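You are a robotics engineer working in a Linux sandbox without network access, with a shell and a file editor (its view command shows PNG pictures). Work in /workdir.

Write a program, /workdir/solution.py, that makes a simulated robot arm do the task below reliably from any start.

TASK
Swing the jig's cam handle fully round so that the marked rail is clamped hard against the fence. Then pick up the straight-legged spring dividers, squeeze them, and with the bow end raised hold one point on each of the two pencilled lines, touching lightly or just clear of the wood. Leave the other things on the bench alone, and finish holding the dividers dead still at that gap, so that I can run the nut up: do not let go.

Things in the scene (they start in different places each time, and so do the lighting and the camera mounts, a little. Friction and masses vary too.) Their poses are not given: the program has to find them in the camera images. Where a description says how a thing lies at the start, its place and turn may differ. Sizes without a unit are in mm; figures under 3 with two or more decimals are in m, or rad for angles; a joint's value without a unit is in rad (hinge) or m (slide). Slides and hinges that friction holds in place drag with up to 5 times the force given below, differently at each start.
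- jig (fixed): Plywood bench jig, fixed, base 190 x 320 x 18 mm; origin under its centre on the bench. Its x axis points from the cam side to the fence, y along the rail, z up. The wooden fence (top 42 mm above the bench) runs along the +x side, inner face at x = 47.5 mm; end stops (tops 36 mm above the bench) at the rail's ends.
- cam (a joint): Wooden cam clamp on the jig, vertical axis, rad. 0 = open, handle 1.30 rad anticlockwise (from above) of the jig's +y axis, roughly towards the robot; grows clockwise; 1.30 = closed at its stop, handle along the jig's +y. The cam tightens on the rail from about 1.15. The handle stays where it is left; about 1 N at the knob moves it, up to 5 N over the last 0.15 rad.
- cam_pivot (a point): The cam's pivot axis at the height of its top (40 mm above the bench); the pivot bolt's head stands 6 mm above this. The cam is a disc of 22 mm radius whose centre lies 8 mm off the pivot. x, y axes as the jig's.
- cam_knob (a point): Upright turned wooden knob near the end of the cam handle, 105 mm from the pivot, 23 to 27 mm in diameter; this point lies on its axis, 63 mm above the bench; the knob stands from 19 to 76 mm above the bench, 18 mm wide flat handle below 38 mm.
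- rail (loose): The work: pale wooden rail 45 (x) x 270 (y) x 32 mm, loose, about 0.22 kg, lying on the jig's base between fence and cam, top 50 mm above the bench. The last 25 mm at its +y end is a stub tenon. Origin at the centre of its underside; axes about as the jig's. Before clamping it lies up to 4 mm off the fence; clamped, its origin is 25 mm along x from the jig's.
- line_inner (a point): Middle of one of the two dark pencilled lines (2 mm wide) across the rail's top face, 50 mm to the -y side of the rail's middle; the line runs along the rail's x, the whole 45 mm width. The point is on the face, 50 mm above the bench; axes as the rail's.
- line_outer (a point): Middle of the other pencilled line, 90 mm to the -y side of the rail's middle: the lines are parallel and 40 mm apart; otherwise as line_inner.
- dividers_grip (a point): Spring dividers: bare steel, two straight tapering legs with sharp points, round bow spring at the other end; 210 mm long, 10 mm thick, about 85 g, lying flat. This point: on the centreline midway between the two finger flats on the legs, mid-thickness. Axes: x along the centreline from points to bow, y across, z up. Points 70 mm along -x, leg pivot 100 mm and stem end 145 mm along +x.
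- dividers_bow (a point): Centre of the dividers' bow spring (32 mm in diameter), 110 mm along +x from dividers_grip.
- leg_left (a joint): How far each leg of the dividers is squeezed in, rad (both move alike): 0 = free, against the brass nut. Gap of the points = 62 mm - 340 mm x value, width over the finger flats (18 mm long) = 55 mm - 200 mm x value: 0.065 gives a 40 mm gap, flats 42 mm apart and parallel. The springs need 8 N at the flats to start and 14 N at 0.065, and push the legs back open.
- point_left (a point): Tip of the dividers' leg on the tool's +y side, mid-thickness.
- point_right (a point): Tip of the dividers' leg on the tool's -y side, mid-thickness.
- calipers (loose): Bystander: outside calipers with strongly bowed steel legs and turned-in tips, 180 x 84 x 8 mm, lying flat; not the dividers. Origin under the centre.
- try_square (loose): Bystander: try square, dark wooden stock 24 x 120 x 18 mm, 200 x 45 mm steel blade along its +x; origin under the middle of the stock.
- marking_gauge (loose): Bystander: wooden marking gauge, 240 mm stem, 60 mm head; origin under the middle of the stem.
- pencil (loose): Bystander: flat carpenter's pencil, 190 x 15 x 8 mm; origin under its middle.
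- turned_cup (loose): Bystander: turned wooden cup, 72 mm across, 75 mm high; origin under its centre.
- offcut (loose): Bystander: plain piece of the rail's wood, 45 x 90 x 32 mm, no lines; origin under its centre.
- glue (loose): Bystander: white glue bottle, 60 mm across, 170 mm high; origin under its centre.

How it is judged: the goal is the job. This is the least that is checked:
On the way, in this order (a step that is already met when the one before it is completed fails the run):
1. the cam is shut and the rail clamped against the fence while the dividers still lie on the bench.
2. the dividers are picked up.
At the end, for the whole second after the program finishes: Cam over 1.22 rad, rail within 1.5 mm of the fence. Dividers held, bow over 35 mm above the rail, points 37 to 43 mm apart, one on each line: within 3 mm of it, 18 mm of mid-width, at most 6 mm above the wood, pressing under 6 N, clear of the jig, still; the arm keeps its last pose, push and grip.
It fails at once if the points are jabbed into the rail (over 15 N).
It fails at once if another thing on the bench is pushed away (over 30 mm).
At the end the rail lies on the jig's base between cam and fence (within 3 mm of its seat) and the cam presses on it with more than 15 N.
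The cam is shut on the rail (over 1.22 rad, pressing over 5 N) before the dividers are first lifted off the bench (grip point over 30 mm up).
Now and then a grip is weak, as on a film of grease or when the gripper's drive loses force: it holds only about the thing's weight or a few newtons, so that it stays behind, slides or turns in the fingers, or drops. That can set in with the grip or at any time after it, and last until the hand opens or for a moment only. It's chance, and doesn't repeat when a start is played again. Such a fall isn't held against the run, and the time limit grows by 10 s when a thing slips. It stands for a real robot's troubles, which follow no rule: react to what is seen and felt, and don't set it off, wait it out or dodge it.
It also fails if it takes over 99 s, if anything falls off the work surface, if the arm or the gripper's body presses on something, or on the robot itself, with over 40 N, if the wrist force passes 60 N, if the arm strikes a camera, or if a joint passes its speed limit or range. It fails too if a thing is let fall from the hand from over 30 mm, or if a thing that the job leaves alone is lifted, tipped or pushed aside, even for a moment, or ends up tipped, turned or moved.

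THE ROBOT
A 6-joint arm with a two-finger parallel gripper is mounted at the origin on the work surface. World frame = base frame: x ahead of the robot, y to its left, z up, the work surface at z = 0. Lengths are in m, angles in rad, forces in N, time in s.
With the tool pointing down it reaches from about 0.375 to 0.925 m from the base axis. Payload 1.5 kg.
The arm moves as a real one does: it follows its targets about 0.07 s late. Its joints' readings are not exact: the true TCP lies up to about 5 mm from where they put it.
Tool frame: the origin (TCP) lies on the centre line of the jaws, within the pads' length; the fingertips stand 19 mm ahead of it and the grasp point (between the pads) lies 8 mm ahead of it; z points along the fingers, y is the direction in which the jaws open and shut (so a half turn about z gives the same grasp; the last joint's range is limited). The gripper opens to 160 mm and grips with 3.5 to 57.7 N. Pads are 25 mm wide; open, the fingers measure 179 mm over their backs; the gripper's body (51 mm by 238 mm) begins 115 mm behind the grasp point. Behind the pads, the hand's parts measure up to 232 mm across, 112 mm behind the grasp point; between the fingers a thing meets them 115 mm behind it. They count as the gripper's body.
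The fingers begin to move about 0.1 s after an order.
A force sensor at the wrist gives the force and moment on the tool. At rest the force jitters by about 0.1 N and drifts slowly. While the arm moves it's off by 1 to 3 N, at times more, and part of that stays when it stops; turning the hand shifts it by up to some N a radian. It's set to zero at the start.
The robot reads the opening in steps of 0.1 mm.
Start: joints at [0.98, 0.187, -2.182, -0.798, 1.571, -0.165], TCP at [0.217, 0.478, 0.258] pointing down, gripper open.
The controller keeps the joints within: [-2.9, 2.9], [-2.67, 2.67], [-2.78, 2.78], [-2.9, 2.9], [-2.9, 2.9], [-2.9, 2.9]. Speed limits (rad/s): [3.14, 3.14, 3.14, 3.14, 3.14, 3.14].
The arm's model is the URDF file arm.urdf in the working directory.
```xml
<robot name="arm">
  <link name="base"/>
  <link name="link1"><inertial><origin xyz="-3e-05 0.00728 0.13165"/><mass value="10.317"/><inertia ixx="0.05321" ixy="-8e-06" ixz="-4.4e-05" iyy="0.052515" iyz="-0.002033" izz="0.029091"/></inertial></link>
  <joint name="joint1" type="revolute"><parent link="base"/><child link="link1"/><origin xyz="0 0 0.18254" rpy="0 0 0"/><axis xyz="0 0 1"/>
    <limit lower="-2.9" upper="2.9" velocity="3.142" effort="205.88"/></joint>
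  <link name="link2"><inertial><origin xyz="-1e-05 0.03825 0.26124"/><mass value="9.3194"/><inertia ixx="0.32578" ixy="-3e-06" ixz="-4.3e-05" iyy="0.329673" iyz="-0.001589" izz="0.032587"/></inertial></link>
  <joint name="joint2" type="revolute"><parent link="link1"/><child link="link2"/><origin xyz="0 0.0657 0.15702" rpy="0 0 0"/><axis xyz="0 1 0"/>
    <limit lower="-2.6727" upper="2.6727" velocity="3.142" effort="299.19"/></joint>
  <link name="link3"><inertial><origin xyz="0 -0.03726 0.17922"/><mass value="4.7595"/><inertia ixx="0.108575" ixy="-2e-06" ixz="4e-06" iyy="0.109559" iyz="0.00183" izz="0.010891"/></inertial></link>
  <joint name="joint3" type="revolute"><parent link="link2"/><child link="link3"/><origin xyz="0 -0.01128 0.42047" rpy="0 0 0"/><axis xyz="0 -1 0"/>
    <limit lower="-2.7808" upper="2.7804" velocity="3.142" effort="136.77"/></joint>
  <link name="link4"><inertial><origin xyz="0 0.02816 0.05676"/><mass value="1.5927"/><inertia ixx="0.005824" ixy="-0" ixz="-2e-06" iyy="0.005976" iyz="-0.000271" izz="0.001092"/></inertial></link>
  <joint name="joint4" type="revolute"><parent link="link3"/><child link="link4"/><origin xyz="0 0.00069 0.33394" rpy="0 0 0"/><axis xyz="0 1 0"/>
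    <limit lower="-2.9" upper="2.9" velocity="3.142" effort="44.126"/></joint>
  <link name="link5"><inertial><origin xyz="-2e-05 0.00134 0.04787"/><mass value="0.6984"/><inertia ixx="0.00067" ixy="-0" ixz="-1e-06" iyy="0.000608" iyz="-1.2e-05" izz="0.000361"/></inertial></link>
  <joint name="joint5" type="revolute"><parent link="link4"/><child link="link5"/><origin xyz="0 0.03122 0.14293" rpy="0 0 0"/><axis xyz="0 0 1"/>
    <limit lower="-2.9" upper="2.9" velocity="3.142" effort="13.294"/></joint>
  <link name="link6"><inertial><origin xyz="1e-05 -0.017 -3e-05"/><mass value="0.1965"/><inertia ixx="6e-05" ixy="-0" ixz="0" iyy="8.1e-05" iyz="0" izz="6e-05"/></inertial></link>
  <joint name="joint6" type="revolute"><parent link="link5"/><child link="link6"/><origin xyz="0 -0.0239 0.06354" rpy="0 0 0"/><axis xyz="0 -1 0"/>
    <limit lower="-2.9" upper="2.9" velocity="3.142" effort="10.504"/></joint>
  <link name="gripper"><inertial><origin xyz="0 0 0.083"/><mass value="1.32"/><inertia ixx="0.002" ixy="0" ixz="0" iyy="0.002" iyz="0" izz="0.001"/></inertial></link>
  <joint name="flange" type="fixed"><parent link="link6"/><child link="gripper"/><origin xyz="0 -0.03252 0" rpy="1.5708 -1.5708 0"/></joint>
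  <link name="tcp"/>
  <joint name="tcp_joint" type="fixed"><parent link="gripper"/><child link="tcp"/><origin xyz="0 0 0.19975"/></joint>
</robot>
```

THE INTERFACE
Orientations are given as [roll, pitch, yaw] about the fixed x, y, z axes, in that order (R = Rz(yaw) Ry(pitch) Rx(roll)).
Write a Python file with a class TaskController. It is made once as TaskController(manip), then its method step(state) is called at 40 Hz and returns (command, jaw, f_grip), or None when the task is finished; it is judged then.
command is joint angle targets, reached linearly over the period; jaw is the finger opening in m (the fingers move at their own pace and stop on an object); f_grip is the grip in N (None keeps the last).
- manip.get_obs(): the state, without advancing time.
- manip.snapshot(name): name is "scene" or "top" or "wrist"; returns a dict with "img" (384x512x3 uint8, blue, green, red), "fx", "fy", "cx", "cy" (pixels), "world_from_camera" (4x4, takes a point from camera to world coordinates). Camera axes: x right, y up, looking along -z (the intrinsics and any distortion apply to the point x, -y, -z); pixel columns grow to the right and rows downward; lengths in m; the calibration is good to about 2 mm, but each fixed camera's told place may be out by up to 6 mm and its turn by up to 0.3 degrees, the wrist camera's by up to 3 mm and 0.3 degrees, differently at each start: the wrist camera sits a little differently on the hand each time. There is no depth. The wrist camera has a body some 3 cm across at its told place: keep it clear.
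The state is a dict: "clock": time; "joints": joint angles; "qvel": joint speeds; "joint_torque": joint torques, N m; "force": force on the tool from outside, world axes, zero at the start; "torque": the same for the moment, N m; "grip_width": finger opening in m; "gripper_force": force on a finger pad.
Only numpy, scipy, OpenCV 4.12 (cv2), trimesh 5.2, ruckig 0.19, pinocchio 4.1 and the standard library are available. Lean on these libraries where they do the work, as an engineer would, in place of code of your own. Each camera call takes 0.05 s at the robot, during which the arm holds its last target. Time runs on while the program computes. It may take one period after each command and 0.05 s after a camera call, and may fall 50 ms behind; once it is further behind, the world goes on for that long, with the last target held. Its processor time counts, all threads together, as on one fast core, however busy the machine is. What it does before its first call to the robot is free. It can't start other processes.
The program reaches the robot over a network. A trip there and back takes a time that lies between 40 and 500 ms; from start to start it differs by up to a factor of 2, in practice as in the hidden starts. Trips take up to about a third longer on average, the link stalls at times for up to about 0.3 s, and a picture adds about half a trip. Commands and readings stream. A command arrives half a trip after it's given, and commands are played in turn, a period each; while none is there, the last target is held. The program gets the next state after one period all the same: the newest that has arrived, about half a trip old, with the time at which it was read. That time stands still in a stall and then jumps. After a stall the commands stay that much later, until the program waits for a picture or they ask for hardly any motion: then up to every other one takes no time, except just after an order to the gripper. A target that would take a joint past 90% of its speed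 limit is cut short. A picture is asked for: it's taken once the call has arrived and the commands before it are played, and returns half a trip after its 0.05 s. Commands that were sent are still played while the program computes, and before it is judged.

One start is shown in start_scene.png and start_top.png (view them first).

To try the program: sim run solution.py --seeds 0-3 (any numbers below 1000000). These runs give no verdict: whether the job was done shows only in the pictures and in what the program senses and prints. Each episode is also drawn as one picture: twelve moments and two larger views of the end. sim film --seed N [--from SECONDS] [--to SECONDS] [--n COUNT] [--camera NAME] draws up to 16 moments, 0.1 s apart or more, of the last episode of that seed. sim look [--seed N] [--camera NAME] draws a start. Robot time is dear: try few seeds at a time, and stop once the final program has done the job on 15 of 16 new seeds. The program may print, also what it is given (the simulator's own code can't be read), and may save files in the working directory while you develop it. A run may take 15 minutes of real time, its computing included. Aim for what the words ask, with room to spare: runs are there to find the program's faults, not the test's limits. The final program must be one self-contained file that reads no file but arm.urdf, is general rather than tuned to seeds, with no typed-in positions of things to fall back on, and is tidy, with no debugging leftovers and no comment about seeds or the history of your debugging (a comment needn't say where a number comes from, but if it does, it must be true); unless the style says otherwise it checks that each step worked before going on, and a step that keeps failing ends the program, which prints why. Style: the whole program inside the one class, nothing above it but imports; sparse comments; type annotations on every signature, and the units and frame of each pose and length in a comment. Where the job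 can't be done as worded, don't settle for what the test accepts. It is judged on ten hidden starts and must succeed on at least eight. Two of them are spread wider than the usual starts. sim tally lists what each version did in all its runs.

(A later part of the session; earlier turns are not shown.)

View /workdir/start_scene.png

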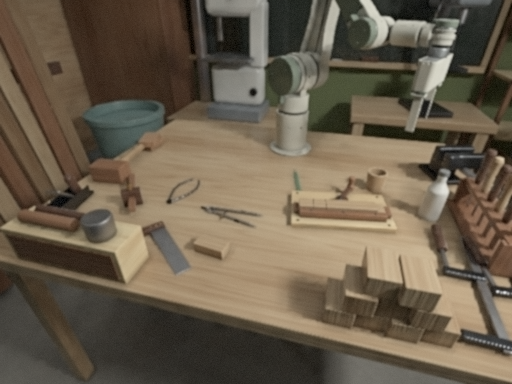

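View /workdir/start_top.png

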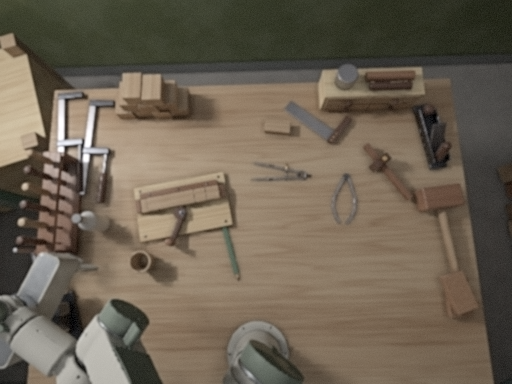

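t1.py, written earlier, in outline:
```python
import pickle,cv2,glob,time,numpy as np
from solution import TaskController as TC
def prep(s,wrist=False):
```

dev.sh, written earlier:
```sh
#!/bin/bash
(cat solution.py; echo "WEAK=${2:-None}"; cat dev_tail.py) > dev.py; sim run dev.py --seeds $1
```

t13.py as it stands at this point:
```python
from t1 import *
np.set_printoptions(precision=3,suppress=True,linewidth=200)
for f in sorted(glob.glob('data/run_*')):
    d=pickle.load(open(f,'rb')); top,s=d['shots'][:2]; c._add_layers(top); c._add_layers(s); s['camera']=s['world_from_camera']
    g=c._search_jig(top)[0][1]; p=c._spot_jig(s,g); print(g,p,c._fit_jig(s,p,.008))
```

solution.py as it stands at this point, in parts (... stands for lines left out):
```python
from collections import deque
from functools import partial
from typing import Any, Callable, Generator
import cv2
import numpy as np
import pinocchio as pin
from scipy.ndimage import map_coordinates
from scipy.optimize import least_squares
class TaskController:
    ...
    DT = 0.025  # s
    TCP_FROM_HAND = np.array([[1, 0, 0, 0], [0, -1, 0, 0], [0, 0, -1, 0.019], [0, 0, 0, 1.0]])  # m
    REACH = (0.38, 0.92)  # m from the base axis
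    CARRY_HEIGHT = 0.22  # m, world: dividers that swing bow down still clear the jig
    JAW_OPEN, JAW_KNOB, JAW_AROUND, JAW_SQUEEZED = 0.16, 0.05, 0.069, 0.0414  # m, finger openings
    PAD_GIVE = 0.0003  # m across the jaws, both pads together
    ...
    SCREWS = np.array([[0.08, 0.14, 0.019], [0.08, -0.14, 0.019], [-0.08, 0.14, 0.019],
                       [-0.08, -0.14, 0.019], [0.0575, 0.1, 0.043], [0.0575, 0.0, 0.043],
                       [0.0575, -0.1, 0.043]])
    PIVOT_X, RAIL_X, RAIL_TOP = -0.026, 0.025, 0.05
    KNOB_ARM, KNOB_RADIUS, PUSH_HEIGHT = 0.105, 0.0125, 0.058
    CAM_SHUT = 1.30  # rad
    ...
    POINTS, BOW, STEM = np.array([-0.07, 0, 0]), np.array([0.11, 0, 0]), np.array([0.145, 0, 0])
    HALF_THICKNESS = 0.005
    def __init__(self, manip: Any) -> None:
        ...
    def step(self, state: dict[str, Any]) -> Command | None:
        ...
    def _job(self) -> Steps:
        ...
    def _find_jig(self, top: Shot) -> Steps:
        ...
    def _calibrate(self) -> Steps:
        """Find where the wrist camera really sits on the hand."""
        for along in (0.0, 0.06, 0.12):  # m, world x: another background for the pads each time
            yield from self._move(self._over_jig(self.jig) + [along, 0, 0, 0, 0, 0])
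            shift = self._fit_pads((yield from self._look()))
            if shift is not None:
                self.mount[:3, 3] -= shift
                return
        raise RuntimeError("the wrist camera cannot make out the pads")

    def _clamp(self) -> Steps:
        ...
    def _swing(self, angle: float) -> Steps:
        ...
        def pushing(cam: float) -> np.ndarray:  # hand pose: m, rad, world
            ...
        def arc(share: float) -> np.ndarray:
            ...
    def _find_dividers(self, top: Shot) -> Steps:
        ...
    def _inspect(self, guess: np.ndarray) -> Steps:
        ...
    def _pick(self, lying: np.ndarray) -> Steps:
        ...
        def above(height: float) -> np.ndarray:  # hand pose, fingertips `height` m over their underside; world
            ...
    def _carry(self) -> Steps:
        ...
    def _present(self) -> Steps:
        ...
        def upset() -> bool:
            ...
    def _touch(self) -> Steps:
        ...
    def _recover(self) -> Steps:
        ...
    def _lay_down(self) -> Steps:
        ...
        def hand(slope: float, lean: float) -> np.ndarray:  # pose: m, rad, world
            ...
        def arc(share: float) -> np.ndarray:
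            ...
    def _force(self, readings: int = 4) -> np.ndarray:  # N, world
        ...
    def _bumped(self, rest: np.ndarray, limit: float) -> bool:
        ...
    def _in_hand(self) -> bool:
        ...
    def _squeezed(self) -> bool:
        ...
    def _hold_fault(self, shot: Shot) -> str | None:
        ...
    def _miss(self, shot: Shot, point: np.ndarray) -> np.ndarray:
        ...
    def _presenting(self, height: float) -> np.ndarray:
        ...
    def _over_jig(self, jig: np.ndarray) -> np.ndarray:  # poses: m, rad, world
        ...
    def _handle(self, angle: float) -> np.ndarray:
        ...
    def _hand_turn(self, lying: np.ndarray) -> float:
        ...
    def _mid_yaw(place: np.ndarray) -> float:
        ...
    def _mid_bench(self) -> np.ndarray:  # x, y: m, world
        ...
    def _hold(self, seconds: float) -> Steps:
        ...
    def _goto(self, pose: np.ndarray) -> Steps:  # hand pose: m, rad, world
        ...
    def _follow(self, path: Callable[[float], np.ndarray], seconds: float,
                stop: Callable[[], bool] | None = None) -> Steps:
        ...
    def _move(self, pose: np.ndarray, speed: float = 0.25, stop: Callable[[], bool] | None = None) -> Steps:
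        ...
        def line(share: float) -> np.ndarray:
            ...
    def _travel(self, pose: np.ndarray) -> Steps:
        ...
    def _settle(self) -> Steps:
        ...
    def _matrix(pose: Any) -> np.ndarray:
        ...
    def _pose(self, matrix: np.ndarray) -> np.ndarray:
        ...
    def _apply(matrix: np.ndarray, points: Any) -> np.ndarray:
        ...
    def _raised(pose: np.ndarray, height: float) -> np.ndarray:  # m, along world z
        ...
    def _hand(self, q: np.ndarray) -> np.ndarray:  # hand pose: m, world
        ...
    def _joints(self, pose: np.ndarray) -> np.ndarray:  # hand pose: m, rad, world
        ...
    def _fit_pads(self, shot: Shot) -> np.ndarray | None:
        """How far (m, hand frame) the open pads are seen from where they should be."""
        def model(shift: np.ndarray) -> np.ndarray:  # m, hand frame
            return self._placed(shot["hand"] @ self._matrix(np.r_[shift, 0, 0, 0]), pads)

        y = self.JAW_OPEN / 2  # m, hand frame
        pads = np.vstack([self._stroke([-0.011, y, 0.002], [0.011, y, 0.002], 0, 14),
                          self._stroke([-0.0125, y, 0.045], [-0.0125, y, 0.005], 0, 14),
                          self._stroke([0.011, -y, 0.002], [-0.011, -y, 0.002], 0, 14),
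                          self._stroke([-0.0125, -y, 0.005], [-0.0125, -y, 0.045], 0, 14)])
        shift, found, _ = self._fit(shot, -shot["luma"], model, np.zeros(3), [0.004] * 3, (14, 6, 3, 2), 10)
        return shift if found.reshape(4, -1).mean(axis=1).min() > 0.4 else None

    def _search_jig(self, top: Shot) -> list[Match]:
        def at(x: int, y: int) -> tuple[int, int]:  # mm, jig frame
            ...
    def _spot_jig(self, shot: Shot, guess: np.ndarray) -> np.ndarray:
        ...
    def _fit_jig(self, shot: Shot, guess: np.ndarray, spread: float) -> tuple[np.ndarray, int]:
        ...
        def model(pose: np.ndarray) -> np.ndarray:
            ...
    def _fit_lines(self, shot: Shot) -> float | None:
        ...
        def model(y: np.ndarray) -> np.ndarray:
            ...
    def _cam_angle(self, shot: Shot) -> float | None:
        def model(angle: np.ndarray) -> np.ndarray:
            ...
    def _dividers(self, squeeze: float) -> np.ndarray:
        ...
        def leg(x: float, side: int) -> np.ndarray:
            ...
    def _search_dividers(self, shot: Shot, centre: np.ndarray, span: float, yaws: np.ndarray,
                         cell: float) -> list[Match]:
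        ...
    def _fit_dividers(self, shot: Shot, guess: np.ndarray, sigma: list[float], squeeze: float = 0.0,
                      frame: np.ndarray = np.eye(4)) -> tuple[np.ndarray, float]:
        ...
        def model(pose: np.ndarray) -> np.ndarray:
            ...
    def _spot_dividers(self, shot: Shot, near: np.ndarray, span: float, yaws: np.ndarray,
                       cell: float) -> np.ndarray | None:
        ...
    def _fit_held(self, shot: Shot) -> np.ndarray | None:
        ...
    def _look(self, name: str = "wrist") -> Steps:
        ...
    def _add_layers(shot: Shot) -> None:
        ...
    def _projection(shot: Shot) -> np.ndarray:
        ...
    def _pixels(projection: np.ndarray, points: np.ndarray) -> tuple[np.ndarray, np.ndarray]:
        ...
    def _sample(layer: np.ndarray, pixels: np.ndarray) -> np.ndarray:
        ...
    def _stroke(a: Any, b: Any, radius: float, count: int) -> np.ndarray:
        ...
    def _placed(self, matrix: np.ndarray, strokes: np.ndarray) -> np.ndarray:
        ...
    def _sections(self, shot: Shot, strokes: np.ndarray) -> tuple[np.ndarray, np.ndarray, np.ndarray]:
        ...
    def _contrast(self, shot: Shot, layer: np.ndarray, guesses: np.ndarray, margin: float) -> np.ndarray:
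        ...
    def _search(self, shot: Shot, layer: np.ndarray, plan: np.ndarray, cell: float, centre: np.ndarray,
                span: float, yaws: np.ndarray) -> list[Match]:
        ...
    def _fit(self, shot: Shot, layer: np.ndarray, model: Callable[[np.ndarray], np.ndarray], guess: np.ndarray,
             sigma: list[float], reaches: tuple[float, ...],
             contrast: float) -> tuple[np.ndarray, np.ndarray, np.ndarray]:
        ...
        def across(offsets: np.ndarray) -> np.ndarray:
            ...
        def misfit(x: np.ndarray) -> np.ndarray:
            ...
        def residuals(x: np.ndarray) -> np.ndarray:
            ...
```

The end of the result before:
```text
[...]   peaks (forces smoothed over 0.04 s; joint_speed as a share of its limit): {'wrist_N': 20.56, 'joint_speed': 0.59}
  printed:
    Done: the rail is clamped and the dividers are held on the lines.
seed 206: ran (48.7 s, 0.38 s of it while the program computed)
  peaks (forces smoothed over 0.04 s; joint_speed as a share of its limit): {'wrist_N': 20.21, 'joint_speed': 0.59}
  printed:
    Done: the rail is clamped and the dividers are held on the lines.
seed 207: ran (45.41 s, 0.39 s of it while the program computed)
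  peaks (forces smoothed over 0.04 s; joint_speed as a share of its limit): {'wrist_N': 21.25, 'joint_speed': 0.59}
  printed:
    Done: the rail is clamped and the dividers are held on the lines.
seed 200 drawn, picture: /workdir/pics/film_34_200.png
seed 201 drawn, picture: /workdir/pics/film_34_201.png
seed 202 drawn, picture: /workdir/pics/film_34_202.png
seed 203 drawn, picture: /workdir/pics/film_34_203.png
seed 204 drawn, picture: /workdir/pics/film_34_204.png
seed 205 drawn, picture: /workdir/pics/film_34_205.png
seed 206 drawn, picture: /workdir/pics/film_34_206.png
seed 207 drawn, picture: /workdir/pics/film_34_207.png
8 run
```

```bash
cd /workdir; cat > ends.py <<'E'
import sys,cv2,glob,numpy as np
I=[]
for s in sys.argv[1:]:
    f=sorted(glob.glob(f'pics/film_*_{s}.png'),key=lambda f:int(f.split('_')[1]))[-1]; im=cv2.imread(f)[675:]; im=np.hstack([im[:,100:500],im[50:,700:1150].copy() if 0 else im[:,680:1160]]); cv2.putText(im,s,(5,30),0,1,(0,255,255),2); I.append(im)
if len(I)%2: I.append(I[0]*0)
cv2.imwrite('m2.png',np.vstack([np.hstack(I[i:i+2]) for i in range(0,len(I),2)]))
E
python ends.py 200 202 203 204 205 206 207; ./dev.sh 201; cat > t16.py <<'E'
from t1 import *
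np.set_printoptions(precision=2,suppress=True,linewidth=200)
o=c._fit
def fit(s,l,m,*a):
    r=o(s,l,m,*a); print(r[0]*1e3,r[1].reshape(4,-1).mean(1)); out.append(draw(s,m(r[0]),r[1],k=3)[600:1100]); return r
c._fit=fit; out=[]
for f in sorted(glob.glob('data/run_*'))[::-1]:
    d=pickle.load(open(f,'rb'))
    for s in d['shots'][1:4 if not out else 2]: s['camera']=s['world_from_camera']; c._add_layers(s); c._fit_pads(s)
cv2.imwrite('m.png',np.vstack(out[1:3]))
E
python t16.py
```

View /workdir/m.png

View /workdir/m2.png

```text
seed 201: ran (44.33 s, 0.33 s of it while the program computed)
  peaks (forces smoothed over 0.04 s; joint_speed as a share of its limit): {'wrist_N': 17.25, 'joint_speed': 0.6}
  printed:
    0.7 search [0.66, 0.44, 0.28] [0.54 0.26 0.04 0.   0.   0.14]
    3.1 jig [537.21 260.2    1.63   0.29  -0.6  156.62] 7
    4.1 cal None
    5.4 cal [-0.95 -0.39  0.28]
    6.7 jig [536.31 259.64   1.69   0.22  -0.79 156.67] 7
    6.7 cam 0.097
    15.3 stopped 1.3055225693217132
    17.6 jig [536.36 259.62   1.65   0.24  -0.72 156.79] 7
    17.6 cam 1.308
    17.6 search [0.75, 0.49, 0.39] [ 0.68 -0.04  0.01  0.    0.    1.32]
    21.3 spot [ 669.08  -85.45    8.64    0.01   -0.56 1288.42]
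    29.7 held [  -1.17    0.24    4.66    0.49  -12.38 3148.8 ] miss [  23.04 -353.54  -19.24] w 41.7 
    29.7 pick zmin 1.7 fmax 14.2
    31.5 held [  -1.32    0.28    4.57    0.58  -12.49 3148.79] miss [  22.81 -353.31  171.17] w 41.7 
    34.0 held [  -0.99    0.6     4.67    0.43   -9.25 3147.51] miss [  5.62   0.55 173.33] w 41.7 
    36.0 jig [536.37 259.13   1.43   0.6   -0.97 157.58] 3
    36.0 held [  -1.21    0.6     4.73    0.51   -7.75 3145.76] miss [ 9.02  0.54 19.52] w 41.7 
    41.6 held [  -0.92    0.58    4.98    0.35   23.7  3142.11] miss [ 1.22 -0.27  3.07] w 41.7 
    42.9 held [  -1.39    0.57    4.77    0.47   19.29 3141.73] miss [ 0.56 -0.33  4.17] w 41.7 
    Done: the rail is clamped and the dividers are held on the lines.
    data/run_1799217999381608005.pkl w 41.7 f 13.7
seed 201 drawn, picture: /workdir/pics/film_35_201.png
1 run
[ 1.95  0.3  -0.51] [1.   1.   0.93 0.07]
[ 1.39  0.8  -1.71] [0.93 1.   0.14 1.  ]
[ 0.95  0.39 -0.28] [1.   0.43 1.   1.  ]
[ 2.61 -0.32  1.5 ] [1. 1. 1. 1.]
[1.15 0.87 1.31] [1.   1.   0.93 1.  ]
[0.49 2.01 1.16] [0.93 1.   1.   1.  ]
[ 3.84  2.35 -0.2 ] [1.   1.   1.   0.86]
[ 0.91 -0.41  3.15] [1. 1. 1. 1.]
[ 2.62 -0.32  1.49] [1. 1. 1. 1.]
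[ 1.55 -0.17  2.11] [1. 1. 1. 1.]
[ 0.74 -0.56 -0.38] [0.93 1.   1.   0.79]
[-0.66 -1.21 -0.41] [1. 1. 1. 1.]
[-0.02  1.94 -0.75] [0.93 1.   1.   0.93]
[ 1.66 -1.3   1.29] [1.   1.   0.93 1.  ]
[-0.02  1.94 -0.75] [0.93 1.   1.   0.93]
[ 1.66 -1.3   1.29] [1.   1.   0.93 1.  ]
[1.16 0.86 1.33] [1.   1.   0.93 1.  ]
[ 1.35 -0.93  2.83] [0.93 1.   1.   1.  ]
[ 3.75 -0.62 -0.57] [1.   1.   0.93 1.  ]
[1.39 0.5  1.25] [1.   0.86 1.   0.93]
[ 2.17 -0.08 -1.37] [1.   1.   1.   0.93]
[ 1.36 -0.96  2.87] [1.   1.   0.93 1.  ]
[1.68 0.   2.19] [1. 1. 1. 1.]
[-0.48 -0.4  -0.2 ] [1.   1.   0.86 1.  ]
[0.36 2.03 1.31] [1.   1.   0.93 1.  ]
```

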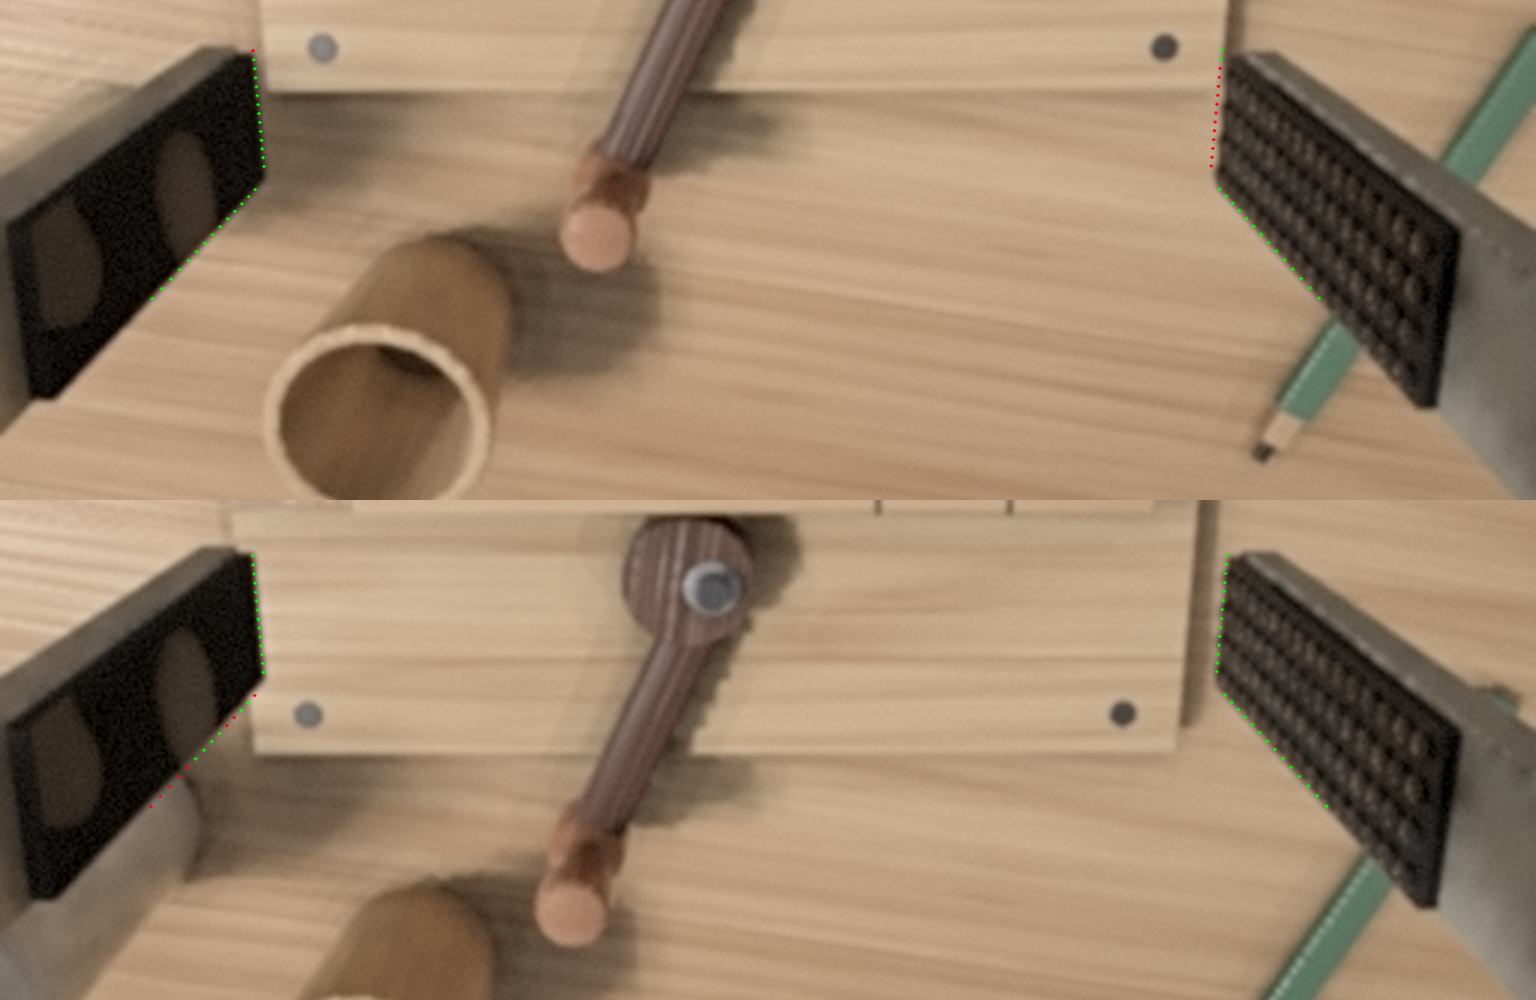

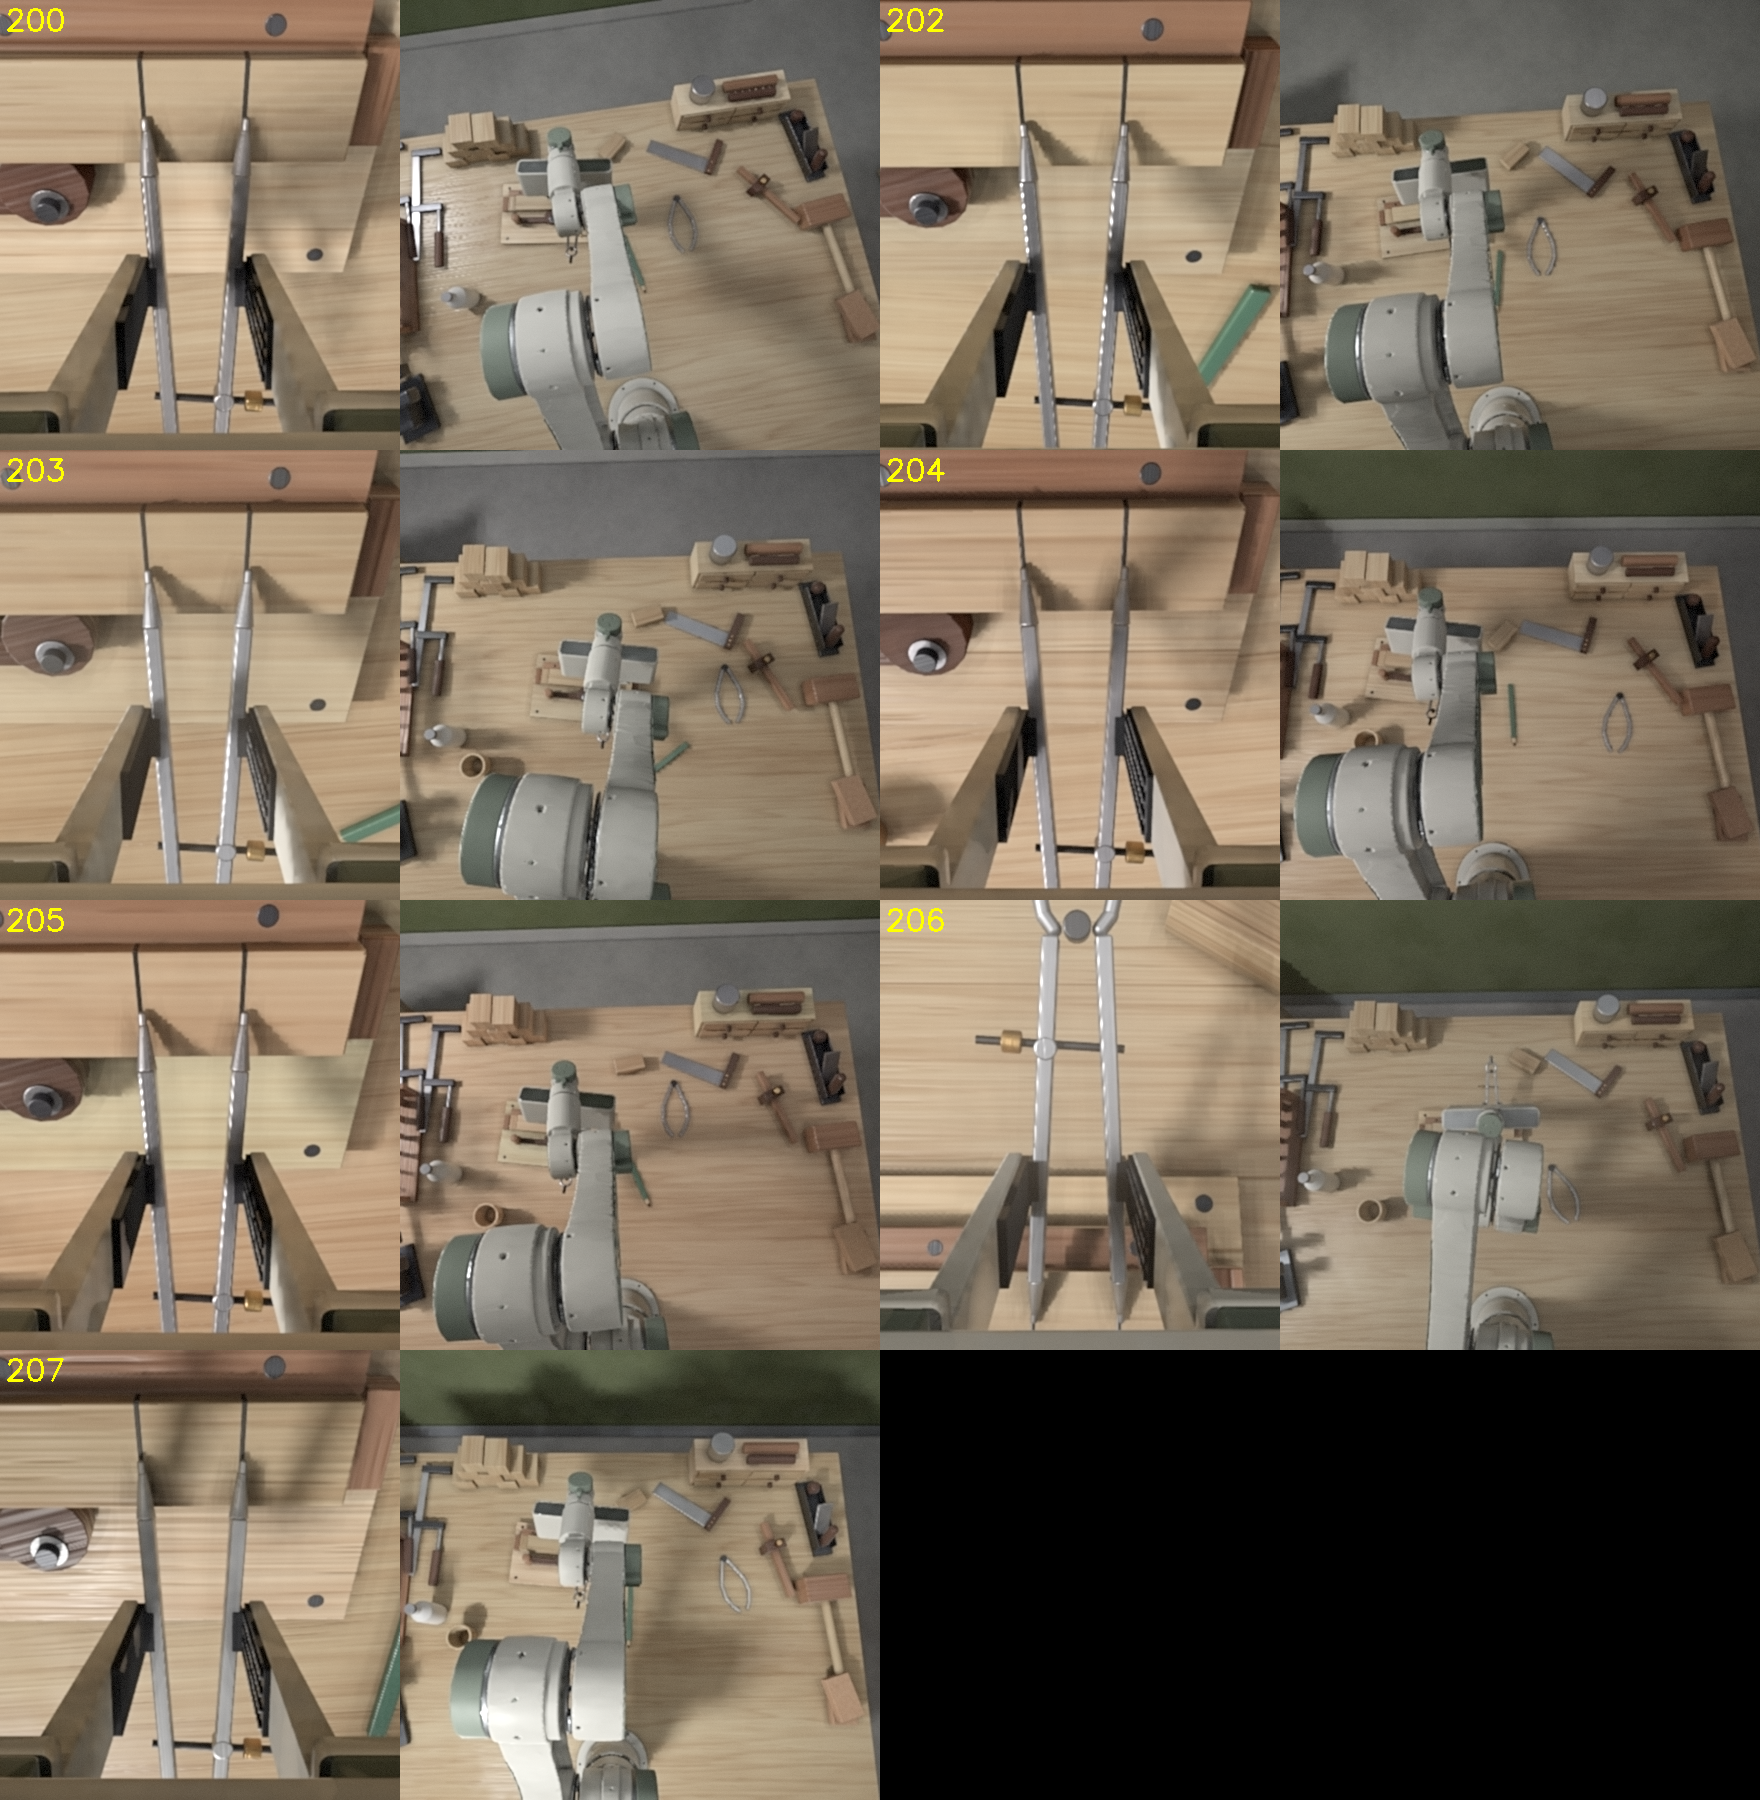

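```bash
cd /workdir; python - <<'E'
s=open('solution.py').read()
def rep(a,b):
    global s
    assert s.count(a)==1,(a,s.count(a)); s=s.replace(a,b)
rep('''        """How far (m, hand frame) the open pads are seen from where they should be."""
        def model(shift: np.ndarray) -> np.ndarray:  # m, hand frame
            return self._placed(shot["hand"] @ self._matrix(np.r_[shift, 0, 0, 0]), pads)
''','''        """Pose (m, rad, hand frame) at which the open pads are seen; zero if the camera sits as reported."""
        def model(pose: np.ndarray) -> np.ndarray:
            return self._placed(shot["hand"] @ self._matrix(pose), pads)
''')
rep('''        shift, found, _ = self._fit(shot, -shot["luma"], model, np.zeros(3), [0.004] * 3, (14, 6, 3, 2), 10)
        return shift if''','''        sigma = [0.004, 0.004, 0.004, 0.001, 0.001, 0.006]
        pose, found, _ = self._fit(shot, -shot["luma"], model, np.zeros(6), sigma, (14, 6, 4, 3), 10)
        return pose if''')
rep('''            shift = self._fit_pads((yield from self._look()))
            if shift is not None:
                self.mount[:3, 3] -= shift
''','''            pads = self._fit_pads((yield from self._look()))
            if pads is not None:
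                self.mount = np.linalg.inv(self._matrix(pads)) @ self.mount
''')
open('solution.py','w').write(s)
E
python t16.py
```

```text
[ 1.43  0.26 -0.48 -0.2   0.03 -6.39] [0.93 1.   1.   0.93]
[ 1.39  0.3  -0.54 -0.26  0.06 -6.02] [0.93 1.   0.93 1.  ]
[ 1.36  0.35 -0.25 -0.18 -0.07 -5.3 ] [1.   1.   0.93 1.  ]
[ 2.6  -0.39  1.57 -0.08 -0.08 -1.56] [0.93 1.   1.   1.  ]
[ 0.92  0.79  1.4  -0.18 -0.07 -4.16] [0.93 1.   1.   1.  ]
[ 0.49  2.12  1.05  0.2  -0.04  2.54] [1. 1. 1. 1.]
[ 4.    2.41 -0.26  0.15 -0.03  3.18] [1.   1.   0.93 0.79]
[ 0.8  -0.46  3.19 -0.14 -0.05 -2.26] [1.   1.   1.   0.93]
[ 2.6  -0.38  1.57 -0.07 -0.09 -1.51] [0.93 1.   1.   1.  ]
[ 1.55 -0.06  1.95  0.14  0.06  2.02] [1. 1. 1. 1.]
[ 0.81 -0.52 -0.4   0.06 -0.08  1.85] [1.   1.   0.93 0.79]
[-0.69 -1.32 -0.29 -0.3   0.01 -3.51] [0.93 1.   1.   1.  ]
[ 0.07  2.04 -0.84  0.01 -0.11  2.99] [0.93 1.   0.93 0.93]
[ 1.65 -1.36  1.35 -0.09 -0.01 -1.31] [1.   1.   0.93 1.  ]
[ 0.07  2.04 -0.84  0.01 -0.1   2.96] [0.93 1.   0.93 0.86]
[ 1.65 -1.36  1.35 -0.09 -0.01 -1.31] [1.   1.   0.93 1.  ]
[ 0.91  0.79  1.41 -0.17 -0.07 -4.17] [0.93 1.   1.   1.  ]
[ 1.38 -0.86  2.8   0.05 -0.07  2.05] [0.93 1.   0.93 0.93]
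[ 3.77 -0.77 -0.38  0.02 -0.14 -2.94] [1. 1. 1. 1.]
[ 1.37  0.55  1.25  0.16 -0.11  1.48] [1.   0.86 1.   0.93]
[ 2.22  0.01 -1.46  0.14 -0.05  2.97] [1. 1. 1. 1.]
[ 1.39 -0.89  2.87  0.02 -0.11  1.83] [1.   1.   0.93 0.93]
[ 1.67  0.07  2.15  0.21 -0.02  1.92] [1. 1. 1. 1.]
[-0.5  -0.64  0.28 -0.13 -0.07 -3.69] [1.   1.   0.79 1.  ]
[0.36 2.13 1.12 0.07 0.05 1.62] [1.   1.   0.93 1.  ]
```

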